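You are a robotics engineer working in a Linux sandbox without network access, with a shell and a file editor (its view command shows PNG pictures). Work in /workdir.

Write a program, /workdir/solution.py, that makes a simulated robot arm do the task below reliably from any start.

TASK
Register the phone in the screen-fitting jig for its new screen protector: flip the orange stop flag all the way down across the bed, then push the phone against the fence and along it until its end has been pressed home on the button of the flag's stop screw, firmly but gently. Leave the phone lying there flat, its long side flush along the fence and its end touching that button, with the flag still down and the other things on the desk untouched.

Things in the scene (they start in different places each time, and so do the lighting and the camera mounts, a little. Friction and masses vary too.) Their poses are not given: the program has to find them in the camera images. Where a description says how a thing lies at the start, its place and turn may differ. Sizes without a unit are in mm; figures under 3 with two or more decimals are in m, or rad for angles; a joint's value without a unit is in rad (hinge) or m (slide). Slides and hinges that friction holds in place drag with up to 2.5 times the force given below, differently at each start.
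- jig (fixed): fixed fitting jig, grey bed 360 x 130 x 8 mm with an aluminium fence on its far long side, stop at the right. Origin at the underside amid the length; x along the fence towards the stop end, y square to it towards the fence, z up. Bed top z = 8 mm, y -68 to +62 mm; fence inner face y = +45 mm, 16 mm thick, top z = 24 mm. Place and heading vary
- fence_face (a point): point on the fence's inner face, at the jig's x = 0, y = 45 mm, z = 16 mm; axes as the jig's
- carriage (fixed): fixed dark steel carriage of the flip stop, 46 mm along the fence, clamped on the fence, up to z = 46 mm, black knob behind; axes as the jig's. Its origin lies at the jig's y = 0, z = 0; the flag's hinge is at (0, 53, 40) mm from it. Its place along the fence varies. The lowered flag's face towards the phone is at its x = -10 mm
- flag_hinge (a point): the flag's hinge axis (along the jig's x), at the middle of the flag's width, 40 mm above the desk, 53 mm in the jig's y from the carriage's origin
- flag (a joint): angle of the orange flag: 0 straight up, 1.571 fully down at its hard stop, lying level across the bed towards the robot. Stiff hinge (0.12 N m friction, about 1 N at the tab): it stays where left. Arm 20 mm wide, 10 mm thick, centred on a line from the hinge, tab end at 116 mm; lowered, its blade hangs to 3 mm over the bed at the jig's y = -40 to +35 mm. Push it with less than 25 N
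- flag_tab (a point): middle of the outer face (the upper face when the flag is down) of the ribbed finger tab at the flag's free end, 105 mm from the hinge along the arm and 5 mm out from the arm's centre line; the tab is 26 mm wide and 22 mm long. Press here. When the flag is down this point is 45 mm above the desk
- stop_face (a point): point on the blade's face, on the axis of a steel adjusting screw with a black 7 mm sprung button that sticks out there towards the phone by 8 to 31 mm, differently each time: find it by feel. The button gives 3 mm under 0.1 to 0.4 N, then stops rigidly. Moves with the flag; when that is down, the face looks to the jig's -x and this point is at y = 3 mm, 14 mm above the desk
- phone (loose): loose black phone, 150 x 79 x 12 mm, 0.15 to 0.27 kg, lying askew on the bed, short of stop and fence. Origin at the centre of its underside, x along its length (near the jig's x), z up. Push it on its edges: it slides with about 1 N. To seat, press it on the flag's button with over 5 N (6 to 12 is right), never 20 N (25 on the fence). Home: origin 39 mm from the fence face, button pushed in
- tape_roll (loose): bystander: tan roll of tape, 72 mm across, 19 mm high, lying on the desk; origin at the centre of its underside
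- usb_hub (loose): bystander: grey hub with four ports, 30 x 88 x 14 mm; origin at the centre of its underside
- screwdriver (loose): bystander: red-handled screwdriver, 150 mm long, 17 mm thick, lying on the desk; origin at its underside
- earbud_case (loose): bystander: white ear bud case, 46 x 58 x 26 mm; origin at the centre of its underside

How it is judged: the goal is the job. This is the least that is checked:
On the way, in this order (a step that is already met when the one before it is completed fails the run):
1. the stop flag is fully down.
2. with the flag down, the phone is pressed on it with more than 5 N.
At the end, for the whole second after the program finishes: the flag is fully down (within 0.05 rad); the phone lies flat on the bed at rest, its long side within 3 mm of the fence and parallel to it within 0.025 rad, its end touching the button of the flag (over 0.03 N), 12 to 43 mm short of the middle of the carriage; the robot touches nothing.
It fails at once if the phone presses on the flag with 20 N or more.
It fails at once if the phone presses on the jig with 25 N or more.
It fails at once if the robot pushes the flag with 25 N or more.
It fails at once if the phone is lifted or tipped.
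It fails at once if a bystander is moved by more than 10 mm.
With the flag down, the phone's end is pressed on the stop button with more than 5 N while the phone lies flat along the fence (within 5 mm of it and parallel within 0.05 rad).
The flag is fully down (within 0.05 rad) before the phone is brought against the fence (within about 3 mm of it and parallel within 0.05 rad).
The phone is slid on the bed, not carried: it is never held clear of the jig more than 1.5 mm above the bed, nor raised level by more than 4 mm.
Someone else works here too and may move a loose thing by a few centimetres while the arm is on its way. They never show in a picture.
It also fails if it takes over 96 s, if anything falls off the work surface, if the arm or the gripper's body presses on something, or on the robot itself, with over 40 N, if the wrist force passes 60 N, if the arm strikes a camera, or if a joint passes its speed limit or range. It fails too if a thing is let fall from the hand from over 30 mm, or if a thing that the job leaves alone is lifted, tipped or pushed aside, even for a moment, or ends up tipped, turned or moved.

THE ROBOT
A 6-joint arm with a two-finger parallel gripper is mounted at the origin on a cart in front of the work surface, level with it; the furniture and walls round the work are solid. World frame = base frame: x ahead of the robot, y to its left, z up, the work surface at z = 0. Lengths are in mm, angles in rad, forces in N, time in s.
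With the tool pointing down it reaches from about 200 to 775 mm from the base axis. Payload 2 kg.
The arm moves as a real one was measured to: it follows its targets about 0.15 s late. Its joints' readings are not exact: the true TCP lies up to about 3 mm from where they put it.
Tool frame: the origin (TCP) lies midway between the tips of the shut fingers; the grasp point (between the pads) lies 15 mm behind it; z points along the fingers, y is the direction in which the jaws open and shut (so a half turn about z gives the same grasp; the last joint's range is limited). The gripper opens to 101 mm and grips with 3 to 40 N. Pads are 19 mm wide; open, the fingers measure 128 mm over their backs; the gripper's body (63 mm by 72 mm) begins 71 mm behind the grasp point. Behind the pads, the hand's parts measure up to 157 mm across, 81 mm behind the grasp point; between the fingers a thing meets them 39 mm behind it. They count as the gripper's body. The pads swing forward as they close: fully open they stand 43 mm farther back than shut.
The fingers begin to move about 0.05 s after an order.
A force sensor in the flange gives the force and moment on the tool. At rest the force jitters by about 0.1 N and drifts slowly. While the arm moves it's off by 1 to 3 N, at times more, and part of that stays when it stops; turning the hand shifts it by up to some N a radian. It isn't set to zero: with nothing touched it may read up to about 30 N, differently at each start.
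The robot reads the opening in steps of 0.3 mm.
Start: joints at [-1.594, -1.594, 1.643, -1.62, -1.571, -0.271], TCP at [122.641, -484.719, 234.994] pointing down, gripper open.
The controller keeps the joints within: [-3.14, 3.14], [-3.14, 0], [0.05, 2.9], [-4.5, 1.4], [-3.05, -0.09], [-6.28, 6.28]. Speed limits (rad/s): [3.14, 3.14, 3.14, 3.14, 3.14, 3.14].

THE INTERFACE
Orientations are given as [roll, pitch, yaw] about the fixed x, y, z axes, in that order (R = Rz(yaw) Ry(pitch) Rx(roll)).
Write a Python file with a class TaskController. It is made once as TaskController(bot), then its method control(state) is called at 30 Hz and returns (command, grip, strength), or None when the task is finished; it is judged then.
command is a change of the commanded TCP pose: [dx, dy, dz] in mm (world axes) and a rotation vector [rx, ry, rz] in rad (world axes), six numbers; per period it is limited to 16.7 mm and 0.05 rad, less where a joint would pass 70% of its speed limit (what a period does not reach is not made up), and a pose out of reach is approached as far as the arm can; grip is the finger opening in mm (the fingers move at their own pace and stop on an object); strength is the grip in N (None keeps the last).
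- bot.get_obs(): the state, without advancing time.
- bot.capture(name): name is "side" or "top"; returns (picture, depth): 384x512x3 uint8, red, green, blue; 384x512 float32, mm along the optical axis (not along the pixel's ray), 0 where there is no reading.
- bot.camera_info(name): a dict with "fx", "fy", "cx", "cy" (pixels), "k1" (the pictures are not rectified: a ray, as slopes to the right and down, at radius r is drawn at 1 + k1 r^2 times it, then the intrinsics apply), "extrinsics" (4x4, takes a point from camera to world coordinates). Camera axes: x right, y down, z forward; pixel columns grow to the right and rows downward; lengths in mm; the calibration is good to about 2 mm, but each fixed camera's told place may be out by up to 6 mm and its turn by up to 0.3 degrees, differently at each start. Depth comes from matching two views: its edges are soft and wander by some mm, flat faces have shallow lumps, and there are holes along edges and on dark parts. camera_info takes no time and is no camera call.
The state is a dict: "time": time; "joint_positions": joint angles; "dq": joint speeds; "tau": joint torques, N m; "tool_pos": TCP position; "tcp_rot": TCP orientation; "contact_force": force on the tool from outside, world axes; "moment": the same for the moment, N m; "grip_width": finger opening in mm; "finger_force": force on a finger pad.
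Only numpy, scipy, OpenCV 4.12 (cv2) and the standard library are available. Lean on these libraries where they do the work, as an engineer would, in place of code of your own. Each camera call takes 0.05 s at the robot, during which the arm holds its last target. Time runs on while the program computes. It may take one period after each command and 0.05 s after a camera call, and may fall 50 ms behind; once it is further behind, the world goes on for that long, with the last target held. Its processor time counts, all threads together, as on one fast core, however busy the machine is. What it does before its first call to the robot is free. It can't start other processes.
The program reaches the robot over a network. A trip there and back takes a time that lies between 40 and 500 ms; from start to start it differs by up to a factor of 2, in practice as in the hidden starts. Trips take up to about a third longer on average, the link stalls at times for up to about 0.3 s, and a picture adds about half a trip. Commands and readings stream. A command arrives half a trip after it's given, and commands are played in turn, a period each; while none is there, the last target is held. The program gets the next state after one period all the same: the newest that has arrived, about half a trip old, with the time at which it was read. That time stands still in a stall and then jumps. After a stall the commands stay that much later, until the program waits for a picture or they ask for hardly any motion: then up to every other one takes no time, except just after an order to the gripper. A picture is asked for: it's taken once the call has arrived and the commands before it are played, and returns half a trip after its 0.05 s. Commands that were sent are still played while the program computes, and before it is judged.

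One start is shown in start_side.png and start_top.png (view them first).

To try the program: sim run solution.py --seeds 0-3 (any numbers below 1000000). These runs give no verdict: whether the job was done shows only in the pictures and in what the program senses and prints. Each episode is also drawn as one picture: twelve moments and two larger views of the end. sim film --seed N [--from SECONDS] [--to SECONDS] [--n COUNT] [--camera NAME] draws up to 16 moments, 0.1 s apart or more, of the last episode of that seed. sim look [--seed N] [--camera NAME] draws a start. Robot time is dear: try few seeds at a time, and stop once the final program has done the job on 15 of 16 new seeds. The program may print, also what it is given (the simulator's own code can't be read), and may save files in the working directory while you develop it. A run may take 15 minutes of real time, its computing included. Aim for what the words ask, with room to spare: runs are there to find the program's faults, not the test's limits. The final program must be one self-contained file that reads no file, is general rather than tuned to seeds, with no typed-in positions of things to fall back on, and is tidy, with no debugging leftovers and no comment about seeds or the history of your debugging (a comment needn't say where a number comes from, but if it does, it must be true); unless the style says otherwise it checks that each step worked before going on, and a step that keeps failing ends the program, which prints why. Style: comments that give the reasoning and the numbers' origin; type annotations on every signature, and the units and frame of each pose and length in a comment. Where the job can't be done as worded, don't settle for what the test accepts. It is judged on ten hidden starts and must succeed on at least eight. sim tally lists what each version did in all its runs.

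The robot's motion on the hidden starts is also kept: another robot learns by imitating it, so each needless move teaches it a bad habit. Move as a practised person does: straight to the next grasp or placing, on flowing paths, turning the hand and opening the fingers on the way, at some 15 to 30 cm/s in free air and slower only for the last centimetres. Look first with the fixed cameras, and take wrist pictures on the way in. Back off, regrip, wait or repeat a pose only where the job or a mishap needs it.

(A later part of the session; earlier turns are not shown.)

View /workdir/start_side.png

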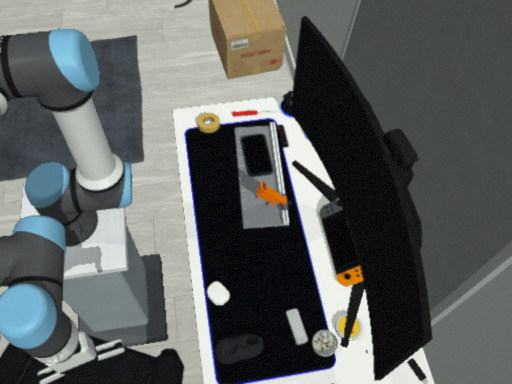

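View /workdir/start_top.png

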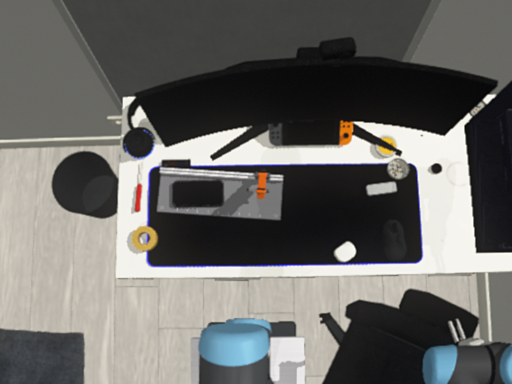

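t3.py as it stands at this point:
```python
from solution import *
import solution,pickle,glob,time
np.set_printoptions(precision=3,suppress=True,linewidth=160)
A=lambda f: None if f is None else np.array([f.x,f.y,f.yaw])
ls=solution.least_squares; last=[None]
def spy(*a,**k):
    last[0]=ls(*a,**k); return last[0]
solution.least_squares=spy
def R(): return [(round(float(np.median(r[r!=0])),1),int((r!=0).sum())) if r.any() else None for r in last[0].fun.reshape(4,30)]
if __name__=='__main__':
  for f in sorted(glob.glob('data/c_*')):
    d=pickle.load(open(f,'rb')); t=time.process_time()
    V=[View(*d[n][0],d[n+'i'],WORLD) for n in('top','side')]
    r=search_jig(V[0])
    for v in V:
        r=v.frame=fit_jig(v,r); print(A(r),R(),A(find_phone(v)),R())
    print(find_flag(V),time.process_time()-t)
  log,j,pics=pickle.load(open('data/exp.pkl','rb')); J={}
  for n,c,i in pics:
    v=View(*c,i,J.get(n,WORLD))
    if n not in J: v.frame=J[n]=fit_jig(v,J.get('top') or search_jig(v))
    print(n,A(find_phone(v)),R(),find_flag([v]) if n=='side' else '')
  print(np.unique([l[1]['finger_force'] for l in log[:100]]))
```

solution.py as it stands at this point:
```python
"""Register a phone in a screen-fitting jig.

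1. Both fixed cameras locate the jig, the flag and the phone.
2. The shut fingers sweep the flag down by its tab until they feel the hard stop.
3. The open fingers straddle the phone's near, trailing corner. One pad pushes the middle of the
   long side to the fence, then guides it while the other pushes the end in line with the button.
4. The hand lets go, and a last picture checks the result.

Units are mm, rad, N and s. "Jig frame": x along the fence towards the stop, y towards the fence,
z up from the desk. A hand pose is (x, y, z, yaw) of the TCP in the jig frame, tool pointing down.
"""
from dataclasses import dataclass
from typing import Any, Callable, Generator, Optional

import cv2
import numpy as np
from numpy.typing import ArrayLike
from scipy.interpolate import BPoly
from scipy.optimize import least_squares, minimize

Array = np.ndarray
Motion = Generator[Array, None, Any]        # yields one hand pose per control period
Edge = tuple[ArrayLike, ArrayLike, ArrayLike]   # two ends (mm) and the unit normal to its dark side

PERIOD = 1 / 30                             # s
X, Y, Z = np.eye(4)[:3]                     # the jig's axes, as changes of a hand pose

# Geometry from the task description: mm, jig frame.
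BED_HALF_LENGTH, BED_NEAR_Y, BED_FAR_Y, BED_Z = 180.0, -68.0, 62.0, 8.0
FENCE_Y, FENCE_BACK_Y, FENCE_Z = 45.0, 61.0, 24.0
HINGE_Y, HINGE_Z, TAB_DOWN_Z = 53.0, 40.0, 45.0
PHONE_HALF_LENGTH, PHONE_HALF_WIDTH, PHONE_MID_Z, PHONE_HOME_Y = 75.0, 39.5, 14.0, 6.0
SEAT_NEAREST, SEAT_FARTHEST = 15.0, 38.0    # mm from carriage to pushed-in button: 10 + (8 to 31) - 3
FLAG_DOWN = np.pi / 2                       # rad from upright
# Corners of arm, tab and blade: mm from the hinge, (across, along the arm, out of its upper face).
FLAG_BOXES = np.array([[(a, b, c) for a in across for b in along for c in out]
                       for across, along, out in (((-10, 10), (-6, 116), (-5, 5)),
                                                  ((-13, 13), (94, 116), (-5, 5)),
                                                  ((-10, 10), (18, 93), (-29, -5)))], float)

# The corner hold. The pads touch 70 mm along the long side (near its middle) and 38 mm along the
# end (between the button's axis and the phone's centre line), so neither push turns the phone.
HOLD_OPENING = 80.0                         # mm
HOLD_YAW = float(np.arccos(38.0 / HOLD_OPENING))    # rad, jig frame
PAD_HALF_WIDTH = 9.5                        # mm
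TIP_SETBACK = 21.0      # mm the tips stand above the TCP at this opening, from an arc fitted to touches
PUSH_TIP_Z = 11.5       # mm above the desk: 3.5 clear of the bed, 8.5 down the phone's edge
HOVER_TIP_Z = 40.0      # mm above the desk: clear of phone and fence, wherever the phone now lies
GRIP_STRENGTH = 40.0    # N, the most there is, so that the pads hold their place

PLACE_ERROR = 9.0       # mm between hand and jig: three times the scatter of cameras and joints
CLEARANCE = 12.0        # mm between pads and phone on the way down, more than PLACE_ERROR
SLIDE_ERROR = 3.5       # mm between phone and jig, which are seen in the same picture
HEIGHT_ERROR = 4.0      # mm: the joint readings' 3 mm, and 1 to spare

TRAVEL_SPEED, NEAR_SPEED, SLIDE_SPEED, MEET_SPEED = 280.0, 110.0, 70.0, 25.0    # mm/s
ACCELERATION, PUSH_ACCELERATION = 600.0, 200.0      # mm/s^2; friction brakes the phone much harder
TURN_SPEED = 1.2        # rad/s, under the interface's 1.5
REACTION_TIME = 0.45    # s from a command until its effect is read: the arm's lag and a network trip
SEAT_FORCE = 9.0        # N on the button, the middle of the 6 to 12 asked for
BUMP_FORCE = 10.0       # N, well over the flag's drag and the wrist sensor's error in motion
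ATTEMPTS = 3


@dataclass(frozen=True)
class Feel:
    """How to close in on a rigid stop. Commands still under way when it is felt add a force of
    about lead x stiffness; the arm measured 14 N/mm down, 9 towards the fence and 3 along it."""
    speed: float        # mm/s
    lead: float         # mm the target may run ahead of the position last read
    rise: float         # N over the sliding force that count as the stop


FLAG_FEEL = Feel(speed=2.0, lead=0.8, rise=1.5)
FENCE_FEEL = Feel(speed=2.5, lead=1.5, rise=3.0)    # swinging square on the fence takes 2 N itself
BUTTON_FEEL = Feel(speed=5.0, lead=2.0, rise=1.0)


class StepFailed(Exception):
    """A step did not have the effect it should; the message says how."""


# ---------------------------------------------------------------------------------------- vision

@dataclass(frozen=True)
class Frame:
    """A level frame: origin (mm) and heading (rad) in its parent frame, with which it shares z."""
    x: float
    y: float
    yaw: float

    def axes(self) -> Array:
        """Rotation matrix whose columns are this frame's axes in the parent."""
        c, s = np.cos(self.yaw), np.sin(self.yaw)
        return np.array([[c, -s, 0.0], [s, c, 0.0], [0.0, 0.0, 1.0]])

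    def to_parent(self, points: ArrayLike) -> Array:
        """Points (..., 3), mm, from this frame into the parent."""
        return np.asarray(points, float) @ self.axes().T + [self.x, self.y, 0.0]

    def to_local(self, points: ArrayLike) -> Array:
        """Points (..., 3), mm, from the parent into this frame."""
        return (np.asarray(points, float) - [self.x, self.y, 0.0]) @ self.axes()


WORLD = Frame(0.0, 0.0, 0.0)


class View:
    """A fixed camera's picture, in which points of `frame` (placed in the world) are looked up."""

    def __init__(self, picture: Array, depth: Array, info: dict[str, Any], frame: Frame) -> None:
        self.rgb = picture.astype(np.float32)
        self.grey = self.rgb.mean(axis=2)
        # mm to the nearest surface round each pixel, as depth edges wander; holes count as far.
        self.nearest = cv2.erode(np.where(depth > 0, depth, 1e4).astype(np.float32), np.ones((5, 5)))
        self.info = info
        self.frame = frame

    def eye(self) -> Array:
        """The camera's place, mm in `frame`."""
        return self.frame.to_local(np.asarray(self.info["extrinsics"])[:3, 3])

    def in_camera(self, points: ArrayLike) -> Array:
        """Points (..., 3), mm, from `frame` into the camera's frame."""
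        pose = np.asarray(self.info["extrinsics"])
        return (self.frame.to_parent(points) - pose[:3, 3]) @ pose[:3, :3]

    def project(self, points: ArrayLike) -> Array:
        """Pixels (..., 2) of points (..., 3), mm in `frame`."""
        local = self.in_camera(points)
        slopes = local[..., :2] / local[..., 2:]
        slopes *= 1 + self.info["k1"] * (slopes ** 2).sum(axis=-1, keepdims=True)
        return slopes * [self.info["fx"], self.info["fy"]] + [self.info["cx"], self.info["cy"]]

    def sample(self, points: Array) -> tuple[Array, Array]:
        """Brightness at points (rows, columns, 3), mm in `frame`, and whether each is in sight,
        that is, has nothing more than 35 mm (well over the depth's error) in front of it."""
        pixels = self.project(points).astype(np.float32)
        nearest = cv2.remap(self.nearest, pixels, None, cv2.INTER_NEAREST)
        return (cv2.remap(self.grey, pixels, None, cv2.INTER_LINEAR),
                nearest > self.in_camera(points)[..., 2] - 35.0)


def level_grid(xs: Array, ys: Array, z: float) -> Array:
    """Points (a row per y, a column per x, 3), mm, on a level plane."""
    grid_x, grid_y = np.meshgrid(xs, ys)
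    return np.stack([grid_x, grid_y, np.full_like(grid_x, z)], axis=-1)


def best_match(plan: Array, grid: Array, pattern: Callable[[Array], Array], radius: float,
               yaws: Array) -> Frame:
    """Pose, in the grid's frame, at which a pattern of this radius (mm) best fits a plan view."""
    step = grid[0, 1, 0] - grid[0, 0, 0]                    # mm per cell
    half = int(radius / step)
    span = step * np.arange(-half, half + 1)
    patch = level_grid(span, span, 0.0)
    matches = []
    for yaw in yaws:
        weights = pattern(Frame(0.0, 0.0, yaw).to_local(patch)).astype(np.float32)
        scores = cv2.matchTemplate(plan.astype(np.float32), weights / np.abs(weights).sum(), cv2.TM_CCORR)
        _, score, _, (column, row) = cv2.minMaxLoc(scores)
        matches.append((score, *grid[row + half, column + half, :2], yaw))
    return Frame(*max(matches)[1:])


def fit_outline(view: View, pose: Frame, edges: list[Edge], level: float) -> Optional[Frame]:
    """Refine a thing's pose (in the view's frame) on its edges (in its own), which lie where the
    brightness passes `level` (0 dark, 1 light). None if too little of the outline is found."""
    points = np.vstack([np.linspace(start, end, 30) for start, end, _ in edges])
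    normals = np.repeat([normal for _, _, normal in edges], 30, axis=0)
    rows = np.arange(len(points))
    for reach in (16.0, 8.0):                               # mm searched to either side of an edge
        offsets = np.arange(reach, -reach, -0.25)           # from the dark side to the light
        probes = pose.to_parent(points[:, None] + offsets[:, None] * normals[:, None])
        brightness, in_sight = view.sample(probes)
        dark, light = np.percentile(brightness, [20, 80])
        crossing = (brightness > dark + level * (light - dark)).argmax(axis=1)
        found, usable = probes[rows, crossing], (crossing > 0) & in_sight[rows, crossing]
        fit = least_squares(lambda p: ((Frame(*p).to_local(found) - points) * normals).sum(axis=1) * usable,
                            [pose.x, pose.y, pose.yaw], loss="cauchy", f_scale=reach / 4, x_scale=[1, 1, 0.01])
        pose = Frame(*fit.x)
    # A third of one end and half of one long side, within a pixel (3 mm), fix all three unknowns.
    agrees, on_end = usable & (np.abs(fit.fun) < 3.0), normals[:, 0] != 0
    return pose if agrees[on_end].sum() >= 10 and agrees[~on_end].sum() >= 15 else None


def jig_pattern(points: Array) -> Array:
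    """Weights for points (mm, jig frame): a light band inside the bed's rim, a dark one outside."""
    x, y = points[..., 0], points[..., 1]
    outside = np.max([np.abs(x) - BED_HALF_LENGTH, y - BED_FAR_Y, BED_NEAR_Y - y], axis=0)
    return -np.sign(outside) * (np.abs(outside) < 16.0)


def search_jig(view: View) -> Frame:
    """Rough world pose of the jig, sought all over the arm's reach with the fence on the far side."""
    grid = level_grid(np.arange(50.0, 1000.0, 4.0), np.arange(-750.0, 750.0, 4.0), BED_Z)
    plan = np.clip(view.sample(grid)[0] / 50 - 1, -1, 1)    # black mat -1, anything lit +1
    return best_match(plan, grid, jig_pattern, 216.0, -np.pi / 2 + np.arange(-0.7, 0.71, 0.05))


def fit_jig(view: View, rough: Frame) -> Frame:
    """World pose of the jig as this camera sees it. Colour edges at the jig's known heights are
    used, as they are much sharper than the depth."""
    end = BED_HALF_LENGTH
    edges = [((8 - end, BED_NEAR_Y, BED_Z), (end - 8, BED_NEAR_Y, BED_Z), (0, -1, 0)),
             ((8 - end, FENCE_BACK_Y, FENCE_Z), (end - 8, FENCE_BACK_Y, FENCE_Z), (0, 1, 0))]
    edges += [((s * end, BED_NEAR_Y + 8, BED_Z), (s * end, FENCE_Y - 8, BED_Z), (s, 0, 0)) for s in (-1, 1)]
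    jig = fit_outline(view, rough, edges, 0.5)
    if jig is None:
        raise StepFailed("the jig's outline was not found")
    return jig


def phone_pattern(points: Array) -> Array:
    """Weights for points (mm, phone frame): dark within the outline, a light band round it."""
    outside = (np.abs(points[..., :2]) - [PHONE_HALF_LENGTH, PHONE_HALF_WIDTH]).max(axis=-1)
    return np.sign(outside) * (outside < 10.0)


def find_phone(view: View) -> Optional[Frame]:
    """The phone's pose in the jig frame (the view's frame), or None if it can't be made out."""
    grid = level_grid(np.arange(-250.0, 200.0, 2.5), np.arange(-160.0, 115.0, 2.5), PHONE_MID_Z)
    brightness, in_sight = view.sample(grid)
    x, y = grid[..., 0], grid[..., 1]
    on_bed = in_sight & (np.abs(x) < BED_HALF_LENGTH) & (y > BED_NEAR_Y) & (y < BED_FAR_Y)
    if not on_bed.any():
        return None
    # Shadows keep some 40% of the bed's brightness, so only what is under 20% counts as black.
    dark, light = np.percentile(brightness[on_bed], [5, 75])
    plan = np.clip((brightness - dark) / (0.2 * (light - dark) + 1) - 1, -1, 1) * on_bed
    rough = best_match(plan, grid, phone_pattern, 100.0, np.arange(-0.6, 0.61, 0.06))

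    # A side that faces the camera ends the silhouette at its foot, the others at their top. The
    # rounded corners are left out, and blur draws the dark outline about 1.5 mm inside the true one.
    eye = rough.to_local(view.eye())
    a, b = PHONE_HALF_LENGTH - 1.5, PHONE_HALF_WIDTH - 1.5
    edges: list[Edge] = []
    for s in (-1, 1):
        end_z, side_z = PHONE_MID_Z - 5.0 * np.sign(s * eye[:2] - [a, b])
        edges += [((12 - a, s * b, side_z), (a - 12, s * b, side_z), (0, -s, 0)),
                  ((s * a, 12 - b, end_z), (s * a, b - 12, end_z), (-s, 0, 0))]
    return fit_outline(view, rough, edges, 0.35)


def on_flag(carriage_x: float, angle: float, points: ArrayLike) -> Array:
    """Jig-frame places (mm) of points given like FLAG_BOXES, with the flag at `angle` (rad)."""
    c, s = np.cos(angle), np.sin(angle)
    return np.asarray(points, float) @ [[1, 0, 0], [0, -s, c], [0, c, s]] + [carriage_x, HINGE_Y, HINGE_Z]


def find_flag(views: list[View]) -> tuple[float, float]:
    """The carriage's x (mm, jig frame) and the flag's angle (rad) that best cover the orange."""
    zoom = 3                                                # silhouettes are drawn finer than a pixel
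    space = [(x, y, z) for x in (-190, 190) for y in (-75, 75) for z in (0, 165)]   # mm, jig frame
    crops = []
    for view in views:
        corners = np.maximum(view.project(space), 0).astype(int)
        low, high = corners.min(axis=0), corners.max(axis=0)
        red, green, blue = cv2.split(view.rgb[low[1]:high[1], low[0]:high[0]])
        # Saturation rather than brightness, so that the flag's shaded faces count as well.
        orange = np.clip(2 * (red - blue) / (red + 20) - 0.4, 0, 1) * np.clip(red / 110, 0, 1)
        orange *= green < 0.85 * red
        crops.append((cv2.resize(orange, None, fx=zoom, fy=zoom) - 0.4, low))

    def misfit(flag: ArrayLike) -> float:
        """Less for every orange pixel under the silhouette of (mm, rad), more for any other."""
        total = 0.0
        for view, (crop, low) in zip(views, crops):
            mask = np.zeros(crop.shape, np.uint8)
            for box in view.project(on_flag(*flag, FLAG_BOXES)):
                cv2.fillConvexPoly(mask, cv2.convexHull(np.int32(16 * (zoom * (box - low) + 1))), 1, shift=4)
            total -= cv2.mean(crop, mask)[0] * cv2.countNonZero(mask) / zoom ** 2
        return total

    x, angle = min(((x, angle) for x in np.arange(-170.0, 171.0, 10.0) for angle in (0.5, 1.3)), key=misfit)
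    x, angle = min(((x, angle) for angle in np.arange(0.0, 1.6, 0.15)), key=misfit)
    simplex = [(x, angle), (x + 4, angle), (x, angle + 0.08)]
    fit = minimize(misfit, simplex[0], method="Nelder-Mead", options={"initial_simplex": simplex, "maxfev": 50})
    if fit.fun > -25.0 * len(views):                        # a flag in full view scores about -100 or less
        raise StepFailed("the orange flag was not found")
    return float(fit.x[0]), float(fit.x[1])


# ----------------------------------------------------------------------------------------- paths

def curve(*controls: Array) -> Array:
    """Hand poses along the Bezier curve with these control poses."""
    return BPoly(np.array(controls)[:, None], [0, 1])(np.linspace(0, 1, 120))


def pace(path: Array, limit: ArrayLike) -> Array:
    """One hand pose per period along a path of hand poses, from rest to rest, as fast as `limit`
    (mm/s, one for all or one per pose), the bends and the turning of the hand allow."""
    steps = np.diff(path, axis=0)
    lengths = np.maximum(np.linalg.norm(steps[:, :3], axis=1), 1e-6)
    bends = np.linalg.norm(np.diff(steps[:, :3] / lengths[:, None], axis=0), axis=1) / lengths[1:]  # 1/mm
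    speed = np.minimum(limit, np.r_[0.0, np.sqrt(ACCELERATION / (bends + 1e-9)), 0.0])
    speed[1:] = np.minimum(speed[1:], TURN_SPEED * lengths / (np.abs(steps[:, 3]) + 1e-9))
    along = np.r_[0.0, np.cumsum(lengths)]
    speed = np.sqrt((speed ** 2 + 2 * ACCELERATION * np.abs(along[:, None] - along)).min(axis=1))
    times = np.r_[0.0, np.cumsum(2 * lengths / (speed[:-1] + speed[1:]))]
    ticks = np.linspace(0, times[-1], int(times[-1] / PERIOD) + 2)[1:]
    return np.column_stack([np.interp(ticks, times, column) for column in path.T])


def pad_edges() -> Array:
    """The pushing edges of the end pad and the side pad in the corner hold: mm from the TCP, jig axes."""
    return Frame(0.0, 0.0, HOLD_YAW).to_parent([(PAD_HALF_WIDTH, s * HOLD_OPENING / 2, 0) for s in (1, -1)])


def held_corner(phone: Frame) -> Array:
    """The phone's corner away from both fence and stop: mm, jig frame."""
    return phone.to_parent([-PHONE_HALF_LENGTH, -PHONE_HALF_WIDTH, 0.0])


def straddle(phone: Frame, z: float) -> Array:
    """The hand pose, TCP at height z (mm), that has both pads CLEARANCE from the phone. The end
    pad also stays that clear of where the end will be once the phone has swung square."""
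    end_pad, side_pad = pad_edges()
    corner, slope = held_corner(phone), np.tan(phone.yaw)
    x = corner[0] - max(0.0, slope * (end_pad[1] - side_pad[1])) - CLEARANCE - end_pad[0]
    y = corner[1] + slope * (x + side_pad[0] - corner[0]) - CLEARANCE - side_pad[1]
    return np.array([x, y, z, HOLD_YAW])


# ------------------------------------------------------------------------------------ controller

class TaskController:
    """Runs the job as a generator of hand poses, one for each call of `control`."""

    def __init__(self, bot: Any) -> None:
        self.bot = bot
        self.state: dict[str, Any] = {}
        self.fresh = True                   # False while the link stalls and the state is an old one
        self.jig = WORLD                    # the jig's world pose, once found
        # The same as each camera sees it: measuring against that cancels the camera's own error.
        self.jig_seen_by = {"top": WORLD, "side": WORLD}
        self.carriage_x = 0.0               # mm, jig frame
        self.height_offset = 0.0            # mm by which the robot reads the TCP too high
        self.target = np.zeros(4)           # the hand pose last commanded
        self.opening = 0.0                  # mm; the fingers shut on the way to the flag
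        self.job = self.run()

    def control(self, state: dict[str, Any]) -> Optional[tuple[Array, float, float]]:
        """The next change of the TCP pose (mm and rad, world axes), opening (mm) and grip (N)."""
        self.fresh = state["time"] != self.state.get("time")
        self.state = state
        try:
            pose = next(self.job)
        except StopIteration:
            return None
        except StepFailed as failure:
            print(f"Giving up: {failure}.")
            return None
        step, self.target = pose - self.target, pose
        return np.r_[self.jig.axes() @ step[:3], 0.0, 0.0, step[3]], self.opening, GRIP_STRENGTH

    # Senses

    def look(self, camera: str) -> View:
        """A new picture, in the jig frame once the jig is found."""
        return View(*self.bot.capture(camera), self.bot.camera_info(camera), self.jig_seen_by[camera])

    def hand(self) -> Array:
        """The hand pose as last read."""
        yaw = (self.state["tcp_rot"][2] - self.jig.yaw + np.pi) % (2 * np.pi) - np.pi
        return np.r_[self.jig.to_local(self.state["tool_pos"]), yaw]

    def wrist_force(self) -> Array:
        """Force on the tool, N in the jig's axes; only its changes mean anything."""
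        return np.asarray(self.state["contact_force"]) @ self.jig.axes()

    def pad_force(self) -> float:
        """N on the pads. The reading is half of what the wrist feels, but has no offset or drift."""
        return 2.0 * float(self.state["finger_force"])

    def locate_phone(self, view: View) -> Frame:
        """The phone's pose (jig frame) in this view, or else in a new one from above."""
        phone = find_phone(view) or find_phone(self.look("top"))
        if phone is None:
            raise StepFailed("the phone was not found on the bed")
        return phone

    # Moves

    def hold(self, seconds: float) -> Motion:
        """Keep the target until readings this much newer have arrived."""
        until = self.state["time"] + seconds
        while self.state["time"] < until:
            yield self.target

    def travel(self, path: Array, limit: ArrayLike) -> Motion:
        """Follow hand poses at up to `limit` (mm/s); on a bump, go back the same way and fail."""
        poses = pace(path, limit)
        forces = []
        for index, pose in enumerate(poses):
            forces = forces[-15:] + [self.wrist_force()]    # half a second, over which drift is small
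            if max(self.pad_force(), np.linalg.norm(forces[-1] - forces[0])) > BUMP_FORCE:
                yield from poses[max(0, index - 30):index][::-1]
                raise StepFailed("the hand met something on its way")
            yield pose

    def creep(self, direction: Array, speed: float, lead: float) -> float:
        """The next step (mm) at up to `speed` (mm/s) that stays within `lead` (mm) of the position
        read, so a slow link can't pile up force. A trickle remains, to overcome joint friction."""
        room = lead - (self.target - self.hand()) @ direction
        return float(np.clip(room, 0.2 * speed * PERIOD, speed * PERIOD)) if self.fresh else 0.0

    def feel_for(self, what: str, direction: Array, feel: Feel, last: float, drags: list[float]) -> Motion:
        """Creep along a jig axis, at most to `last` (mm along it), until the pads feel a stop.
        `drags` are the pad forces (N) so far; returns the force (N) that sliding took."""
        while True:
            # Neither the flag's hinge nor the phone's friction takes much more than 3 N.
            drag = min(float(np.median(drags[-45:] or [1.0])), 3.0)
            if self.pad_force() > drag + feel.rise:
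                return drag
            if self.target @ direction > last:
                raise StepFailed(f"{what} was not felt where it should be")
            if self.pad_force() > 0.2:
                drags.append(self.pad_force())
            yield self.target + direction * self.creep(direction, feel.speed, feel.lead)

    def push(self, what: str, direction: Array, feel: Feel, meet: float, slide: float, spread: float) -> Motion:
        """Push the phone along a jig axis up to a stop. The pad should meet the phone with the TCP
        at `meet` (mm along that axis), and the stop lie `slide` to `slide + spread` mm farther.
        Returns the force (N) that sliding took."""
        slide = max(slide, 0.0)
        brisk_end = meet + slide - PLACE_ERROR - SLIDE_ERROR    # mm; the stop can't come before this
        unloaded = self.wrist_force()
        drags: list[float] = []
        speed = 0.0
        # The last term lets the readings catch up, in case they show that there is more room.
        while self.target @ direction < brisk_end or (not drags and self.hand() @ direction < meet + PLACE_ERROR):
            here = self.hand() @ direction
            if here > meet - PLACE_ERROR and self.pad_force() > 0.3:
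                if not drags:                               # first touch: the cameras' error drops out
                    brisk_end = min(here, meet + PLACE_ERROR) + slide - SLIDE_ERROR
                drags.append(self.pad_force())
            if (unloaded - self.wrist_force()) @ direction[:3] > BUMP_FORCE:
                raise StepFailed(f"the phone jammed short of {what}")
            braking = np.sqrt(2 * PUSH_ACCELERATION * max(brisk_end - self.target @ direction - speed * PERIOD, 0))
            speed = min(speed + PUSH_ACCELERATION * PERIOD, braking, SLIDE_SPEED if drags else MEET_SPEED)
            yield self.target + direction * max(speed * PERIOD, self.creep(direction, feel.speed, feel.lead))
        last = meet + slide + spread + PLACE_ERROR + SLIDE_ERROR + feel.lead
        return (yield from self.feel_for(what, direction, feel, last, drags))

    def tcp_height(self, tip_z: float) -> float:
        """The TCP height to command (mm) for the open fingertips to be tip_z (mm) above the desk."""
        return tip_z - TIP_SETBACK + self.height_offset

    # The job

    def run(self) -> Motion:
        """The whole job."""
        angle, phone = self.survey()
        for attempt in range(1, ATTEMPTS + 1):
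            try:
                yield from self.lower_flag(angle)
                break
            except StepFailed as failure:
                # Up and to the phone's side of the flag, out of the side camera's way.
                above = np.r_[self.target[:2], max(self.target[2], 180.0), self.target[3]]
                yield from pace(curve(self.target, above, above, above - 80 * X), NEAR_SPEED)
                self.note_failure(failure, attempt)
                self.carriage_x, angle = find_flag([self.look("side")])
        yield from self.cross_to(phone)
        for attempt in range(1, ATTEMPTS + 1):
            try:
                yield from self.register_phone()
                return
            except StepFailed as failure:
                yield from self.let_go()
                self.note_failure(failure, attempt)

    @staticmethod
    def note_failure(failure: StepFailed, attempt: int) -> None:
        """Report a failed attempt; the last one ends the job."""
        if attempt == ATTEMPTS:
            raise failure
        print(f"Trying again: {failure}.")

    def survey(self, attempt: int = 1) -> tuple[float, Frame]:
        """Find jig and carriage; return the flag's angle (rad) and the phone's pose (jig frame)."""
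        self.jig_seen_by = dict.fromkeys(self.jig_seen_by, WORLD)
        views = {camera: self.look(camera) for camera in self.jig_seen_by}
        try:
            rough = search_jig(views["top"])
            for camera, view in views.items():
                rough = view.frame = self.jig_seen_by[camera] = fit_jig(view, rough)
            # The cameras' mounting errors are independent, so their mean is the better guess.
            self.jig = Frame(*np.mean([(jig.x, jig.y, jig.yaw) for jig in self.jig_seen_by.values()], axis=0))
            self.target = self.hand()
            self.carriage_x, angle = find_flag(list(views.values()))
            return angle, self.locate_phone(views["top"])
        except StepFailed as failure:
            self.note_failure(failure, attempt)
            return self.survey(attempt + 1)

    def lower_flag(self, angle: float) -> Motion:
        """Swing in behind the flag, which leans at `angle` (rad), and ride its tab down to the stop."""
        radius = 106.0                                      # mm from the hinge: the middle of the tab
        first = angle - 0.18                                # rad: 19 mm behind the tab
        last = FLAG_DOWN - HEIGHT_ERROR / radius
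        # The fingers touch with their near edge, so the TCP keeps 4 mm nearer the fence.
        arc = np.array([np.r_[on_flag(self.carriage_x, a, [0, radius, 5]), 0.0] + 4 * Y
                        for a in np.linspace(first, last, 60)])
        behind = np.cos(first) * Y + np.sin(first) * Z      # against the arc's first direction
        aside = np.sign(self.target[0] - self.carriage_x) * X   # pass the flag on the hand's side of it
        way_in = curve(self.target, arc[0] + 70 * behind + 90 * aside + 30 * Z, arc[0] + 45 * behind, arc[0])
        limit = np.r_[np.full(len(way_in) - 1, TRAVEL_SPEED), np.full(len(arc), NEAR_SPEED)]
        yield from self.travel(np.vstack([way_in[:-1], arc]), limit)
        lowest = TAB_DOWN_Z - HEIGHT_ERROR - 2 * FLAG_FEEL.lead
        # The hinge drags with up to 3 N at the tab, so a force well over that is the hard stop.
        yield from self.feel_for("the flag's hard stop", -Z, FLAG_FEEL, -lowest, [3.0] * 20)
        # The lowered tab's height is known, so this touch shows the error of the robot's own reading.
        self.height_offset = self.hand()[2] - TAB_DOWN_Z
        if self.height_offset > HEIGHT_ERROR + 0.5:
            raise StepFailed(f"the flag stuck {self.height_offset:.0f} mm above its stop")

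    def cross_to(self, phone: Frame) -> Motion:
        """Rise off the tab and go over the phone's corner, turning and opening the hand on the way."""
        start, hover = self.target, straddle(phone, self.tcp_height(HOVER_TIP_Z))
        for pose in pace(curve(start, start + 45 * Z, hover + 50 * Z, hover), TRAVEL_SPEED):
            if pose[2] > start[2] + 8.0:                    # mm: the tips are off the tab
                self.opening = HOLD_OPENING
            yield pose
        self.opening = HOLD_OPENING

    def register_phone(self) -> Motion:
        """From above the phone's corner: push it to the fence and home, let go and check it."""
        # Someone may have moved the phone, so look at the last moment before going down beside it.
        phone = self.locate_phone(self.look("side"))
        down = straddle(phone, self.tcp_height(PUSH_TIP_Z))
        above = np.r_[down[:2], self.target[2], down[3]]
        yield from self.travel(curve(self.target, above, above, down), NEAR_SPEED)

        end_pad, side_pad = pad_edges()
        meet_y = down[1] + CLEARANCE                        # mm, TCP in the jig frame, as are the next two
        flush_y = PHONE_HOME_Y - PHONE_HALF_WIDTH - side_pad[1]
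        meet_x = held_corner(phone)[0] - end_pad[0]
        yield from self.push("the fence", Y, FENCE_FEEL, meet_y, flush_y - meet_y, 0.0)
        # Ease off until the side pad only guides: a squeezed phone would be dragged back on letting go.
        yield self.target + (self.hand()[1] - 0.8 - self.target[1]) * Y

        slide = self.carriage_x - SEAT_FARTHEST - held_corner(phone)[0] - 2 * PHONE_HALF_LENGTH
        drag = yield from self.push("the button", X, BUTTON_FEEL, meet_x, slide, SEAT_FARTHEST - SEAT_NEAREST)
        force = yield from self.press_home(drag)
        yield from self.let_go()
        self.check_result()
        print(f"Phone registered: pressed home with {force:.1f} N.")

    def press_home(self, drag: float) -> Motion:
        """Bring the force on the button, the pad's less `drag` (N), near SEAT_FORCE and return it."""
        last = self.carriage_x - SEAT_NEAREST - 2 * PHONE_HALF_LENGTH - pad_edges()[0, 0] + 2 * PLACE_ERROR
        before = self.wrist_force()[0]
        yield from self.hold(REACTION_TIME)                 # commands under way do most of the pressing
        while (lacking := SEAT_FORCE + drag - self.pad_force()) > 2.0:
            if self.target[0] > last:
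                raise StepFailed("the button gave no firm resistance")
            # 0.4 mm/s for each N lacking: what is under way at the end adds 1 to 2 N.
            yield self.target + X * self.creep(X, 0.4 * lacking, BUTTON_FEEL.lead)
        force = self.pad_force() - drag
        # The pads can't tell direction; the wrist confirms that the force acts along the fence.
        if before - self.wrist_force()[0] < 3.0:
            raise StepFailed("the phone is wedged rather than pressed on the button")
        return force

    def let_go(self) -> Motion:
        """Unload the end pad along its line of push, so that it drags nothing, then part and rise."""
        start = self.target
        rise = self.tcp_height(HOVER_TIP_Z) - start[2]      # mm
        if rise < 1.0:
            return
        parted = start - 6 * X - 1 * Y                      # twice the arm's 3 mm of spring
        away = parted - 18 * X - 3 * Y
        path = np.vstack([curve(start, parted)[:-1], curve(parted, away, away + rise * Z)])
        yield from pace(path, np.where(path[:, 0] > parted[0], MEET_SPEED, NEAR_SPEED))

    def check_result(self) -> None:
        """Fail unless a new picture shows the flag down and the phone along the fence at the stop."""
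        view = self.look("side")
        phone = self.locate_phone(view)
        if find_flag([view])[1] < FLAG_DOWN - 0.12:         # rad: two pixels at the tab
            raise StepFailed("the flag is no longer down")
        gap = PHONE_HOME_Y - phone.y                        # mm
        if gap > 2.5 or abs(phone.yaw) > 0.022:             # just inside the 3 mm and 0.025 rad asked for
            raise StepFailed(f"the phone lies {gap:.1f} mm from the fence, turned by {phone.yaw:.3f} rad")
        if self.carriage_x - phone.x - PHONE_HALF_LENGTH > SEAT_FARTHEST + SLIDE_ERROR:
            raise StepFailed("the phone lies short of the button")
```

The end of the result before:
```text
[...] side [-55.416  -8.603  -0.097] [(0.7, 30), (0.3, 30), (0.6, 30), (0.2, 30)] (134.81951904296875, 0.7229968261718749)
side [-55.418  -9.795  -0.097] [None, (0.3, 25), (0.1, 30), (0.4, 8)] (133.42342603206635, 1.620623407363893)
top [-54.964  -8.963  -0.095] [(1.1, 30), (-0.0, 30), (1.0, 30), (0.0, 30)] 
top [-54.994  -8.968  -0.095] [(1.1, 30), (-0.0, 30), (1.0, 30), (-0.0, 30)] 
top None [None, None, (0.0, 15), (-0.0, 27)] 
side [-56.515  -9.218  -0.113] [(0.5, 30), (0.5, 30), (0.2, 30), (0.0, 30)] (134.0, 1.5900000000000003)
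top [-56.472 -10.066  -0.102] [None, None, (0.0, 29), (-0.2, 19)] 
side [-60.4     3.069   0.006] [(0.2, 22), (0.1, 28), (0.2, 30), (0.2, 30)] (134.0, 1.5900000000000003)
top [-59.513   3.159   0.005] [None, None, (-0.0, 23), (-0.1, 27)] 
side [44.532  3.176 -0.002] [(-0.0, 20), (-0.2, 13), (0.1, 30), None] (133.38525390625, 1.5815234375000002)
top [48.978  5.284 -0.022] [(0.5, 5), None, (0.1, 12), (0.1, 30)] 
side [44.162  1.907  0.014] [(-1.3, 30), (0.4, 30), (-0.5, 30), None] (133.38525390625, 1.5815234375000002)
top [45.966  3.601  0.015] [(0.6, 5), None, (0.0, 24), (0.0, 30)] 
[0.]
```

```bash
cd /workdir; python3 - <<'E'
s=open('solution.py').read()
a=s.index("def fit_outline"); b=s.index("        fit = least_squares")
s=s[:a]+'''def fit_outline(view: View, pose: Frame, edges: list[Edge]) -> Optional[Frame]:
    """Refine a thing's pose (in the view's frame) on its edges (in its own), each of which is
    black on one side. None if too little of the outline is found."""
    points = np.vstack([np.linspace(start, end, 30) for start, end, _ in edges])
    normals = np.repeat([normal for _, _, normal in edges], 30, axis=0)
    rows = np.arange(len(points))
    for reach in (16.0, 8.0):                               # mm searched to either side of an edge
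        offsets = np.arange(reach, -reach - 4, -0.25)       # from the black side to the light
        probes = pose.to_parent(points[:, None] + offsets[:, None] * normals[:, None])
        brightness, in_sight = view.sample(probes)
        brightness -= np.percentile(brightness, 15)
        # The edge is halfway up to the brightness 4 mm past the end of the black, so that shadow,
        # lit bed and shiny fence all put it in the same place.
        foot = (brightness[:, :-16] > 22).argmax(axis=1)
        crossing = (brightness > np.maximum(brightness[rows, foot + 16, None] / 2, 22)).argmax(axis=1)
        found, usable = probes[rows, crossing], (foot > 0) & in_sight[rows, crossing]
'''+s[b:]
s=s.replace("edges, 0.5)","edges)").replace("edges, 0.35)","edges)")
open('solution.py','w').write(s)
E
python3 t3.py
```

```text
[510.093 -62.936  -1.788] [(1.2, 30), (1.1, 30), (0.7, 30), (0.8, 30)] [-55.135  -8.349  -0.093] [(0.8, 30), (-0.3, 30), (0.7, 30), (-0.2, 30)]
[502.178 -60.962  -1.782] [(0.6, 30), (0.6, 30), (0.9, 30), (0.8, 30)] [-55.266  -7.993  -0.097] [(0.2, 30), (0.1, 30), (0.2, 30), (-0.0, 30)]
(135.59805765934289, 0.7114731173403558) 0.15433087999999995
[444.799 -16.487  -1.533] [(1.0, 30), (1.1, 29), (0.7, 30), (0.7, 30)] [-49.694 -18.96    0.001] [(1.0, 30), (0.6, 30), (1.0, 30), (0.7, 30)]
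[447.997 -15.941  -1.536] [(0.6, 30), (0.6, 28), (0.2, 30), (0.3, 30)] [-49.107 -18.87    0.002] [(0.4, 30), (0.8, 30), (0.4, 30), (1.2, 23)]
(98.81177139282227, 0.5160780334472652) 0.14296478999999995
[504.103  35.525  -1.374] [(0.9, 30), (1.1, 30), (0.2, 30), (0.2, 30)] [-56.229 -20.325   0.01 ] [(0.7, 30), (0.2, 30), (0.5, 30), (0.2, 30)]
[510.188  22.516  -1.376] [(0.8, 30), (1.0, 27), (1.0, 30), (1.0, 30)] [-56.639 -20.284   0.008] [(0.4, 30), (0.8, 30), (0.3, 30), (0.7, 30)]
(110.08799743652344, 0.4646771240234374) 0.14687839000000014
[535.734 -98.421  -1.752] [(1.3, 30), (1.4, 30), (0.8, 30), (0.9, 30)] [-64.64  -11.765  -0.065] [(0.8, 30), (0.1, 30), (0.7, 30), (0.6, 30)]
[535.444 -93.114  -1.747] [(0.7, 30), (0.8, 29), (1.4, 30), (1.2, 30)] [-63.895 -11.673  -0.071] [(0.7, 30), (-0.4, 30), (0.6, 30), (-0.6, 29)]
(125.8882884979248, 0.5133791923522948) 0.13958771000000003
[482.016   6.397  -1.669] [(0.9, 30), (1.1, 29), (-0.0, 30), (-0.0, 30)] [-73.68   -7.574  -0.049] [(1.1, 30), (0.9, 30), (1.0, 30), (0.8, 30)]
[481.113   8.594  -1.663] [(0.7, 30), (0.9, 29), (2.2, 30), (1.7, 30)] [-73.616  -7.396  -0.055] [(0.5, 30), (0.3, 30), (0.5, 30), (0.9, 10)]
(96.68548583984375, 0.5209545898437499) 0.13667170000000017
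[555.025   2.321  -1.757] [(0.5, 30), (1.2, 17), (-0.3, 30), (-0.3, 30)] [-44.59  -12.871  -0.004] [(1.0, 30), (0.8, 30), (1.0, 30), (1.2, 30)]
[558.942  -0.943  -1.753] [(0.1, 30), (0.2, 18), (0.2, 30), (0.1, 30)] [-44.9   -13.815  -0.011] [(-0.1, 30), (0.1, 30), (-0.2, 30), (0.1, 30)]
(124.675537109375, 0.5099121093750001) 0.13971250999999985
top [-55.135  -8.349  -0.093] [(0.8, 30), (-0.3, 30), (0.7, 30), (-0.2, 30)] 
side [-55.298  -7.973  -0.098] [(0.3, 30), (0.1, 30), (0.2, 30), (-0.0, 30)] (135.0184496641159, 0.7111364817619321)
side [-55.559  -8.263  -0.102] [None, (-0.1, 25), (-0.1, 30), (-0.4, 8)] (133.99709796905518, 1.6055753326416013)
top [-55.158  -8.342  -0.093] [(0.8, 30), (-0.3, 30), (0.7, 30), (-0.2, 30)] 
top [-55.174  -8.296  -0.093] [(0.8, 30), (-0.1, 30), (0.7, 30), (-0.2, 30)] 
top None [None, None, (-0.2, 14), (0.1, 28)] 
side [-55.842  -7.763  -0.11 ] [(0.3, 30), (0.2, 30), (0.3, 30), (-0.1, 29)] (134.17515885829926, 1.5841565227508547)
top [-54.954  -8.145  -0.1  ] [None, None, (0.1, 29), (-0.1, 21)] 
side [-59.764   4.982  -0.003] [(0.6, 23), (-0.1, 29), (0.3, 30), (0.2, 22)] (134.61473846435547, 1.5777386474609378)
top [-58.762   5.534   0.007] [None, None, (-0.1, 24), (0.1, 30)] 
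side [46.576  4.785  0.   ] [(0.7, 23), (0.0, 17), (0.5, 30), None] (133.412841796875, 1.5786132812500009)
top [46.868  5.269  0.002] [(-0.7, 11), None, (-0.3, 11), (0.0, 30)] 
side [44.775  3.798  0.015] [(0.1, 29), (0.2, 30), (0.2, 30), None] (133.41577529907227, 1.578401794433594)
top [44.892  4.393  0.022] [(-0.4, 19), None, (-0.3, 23), (0.1, 30)] 
[0.]
```

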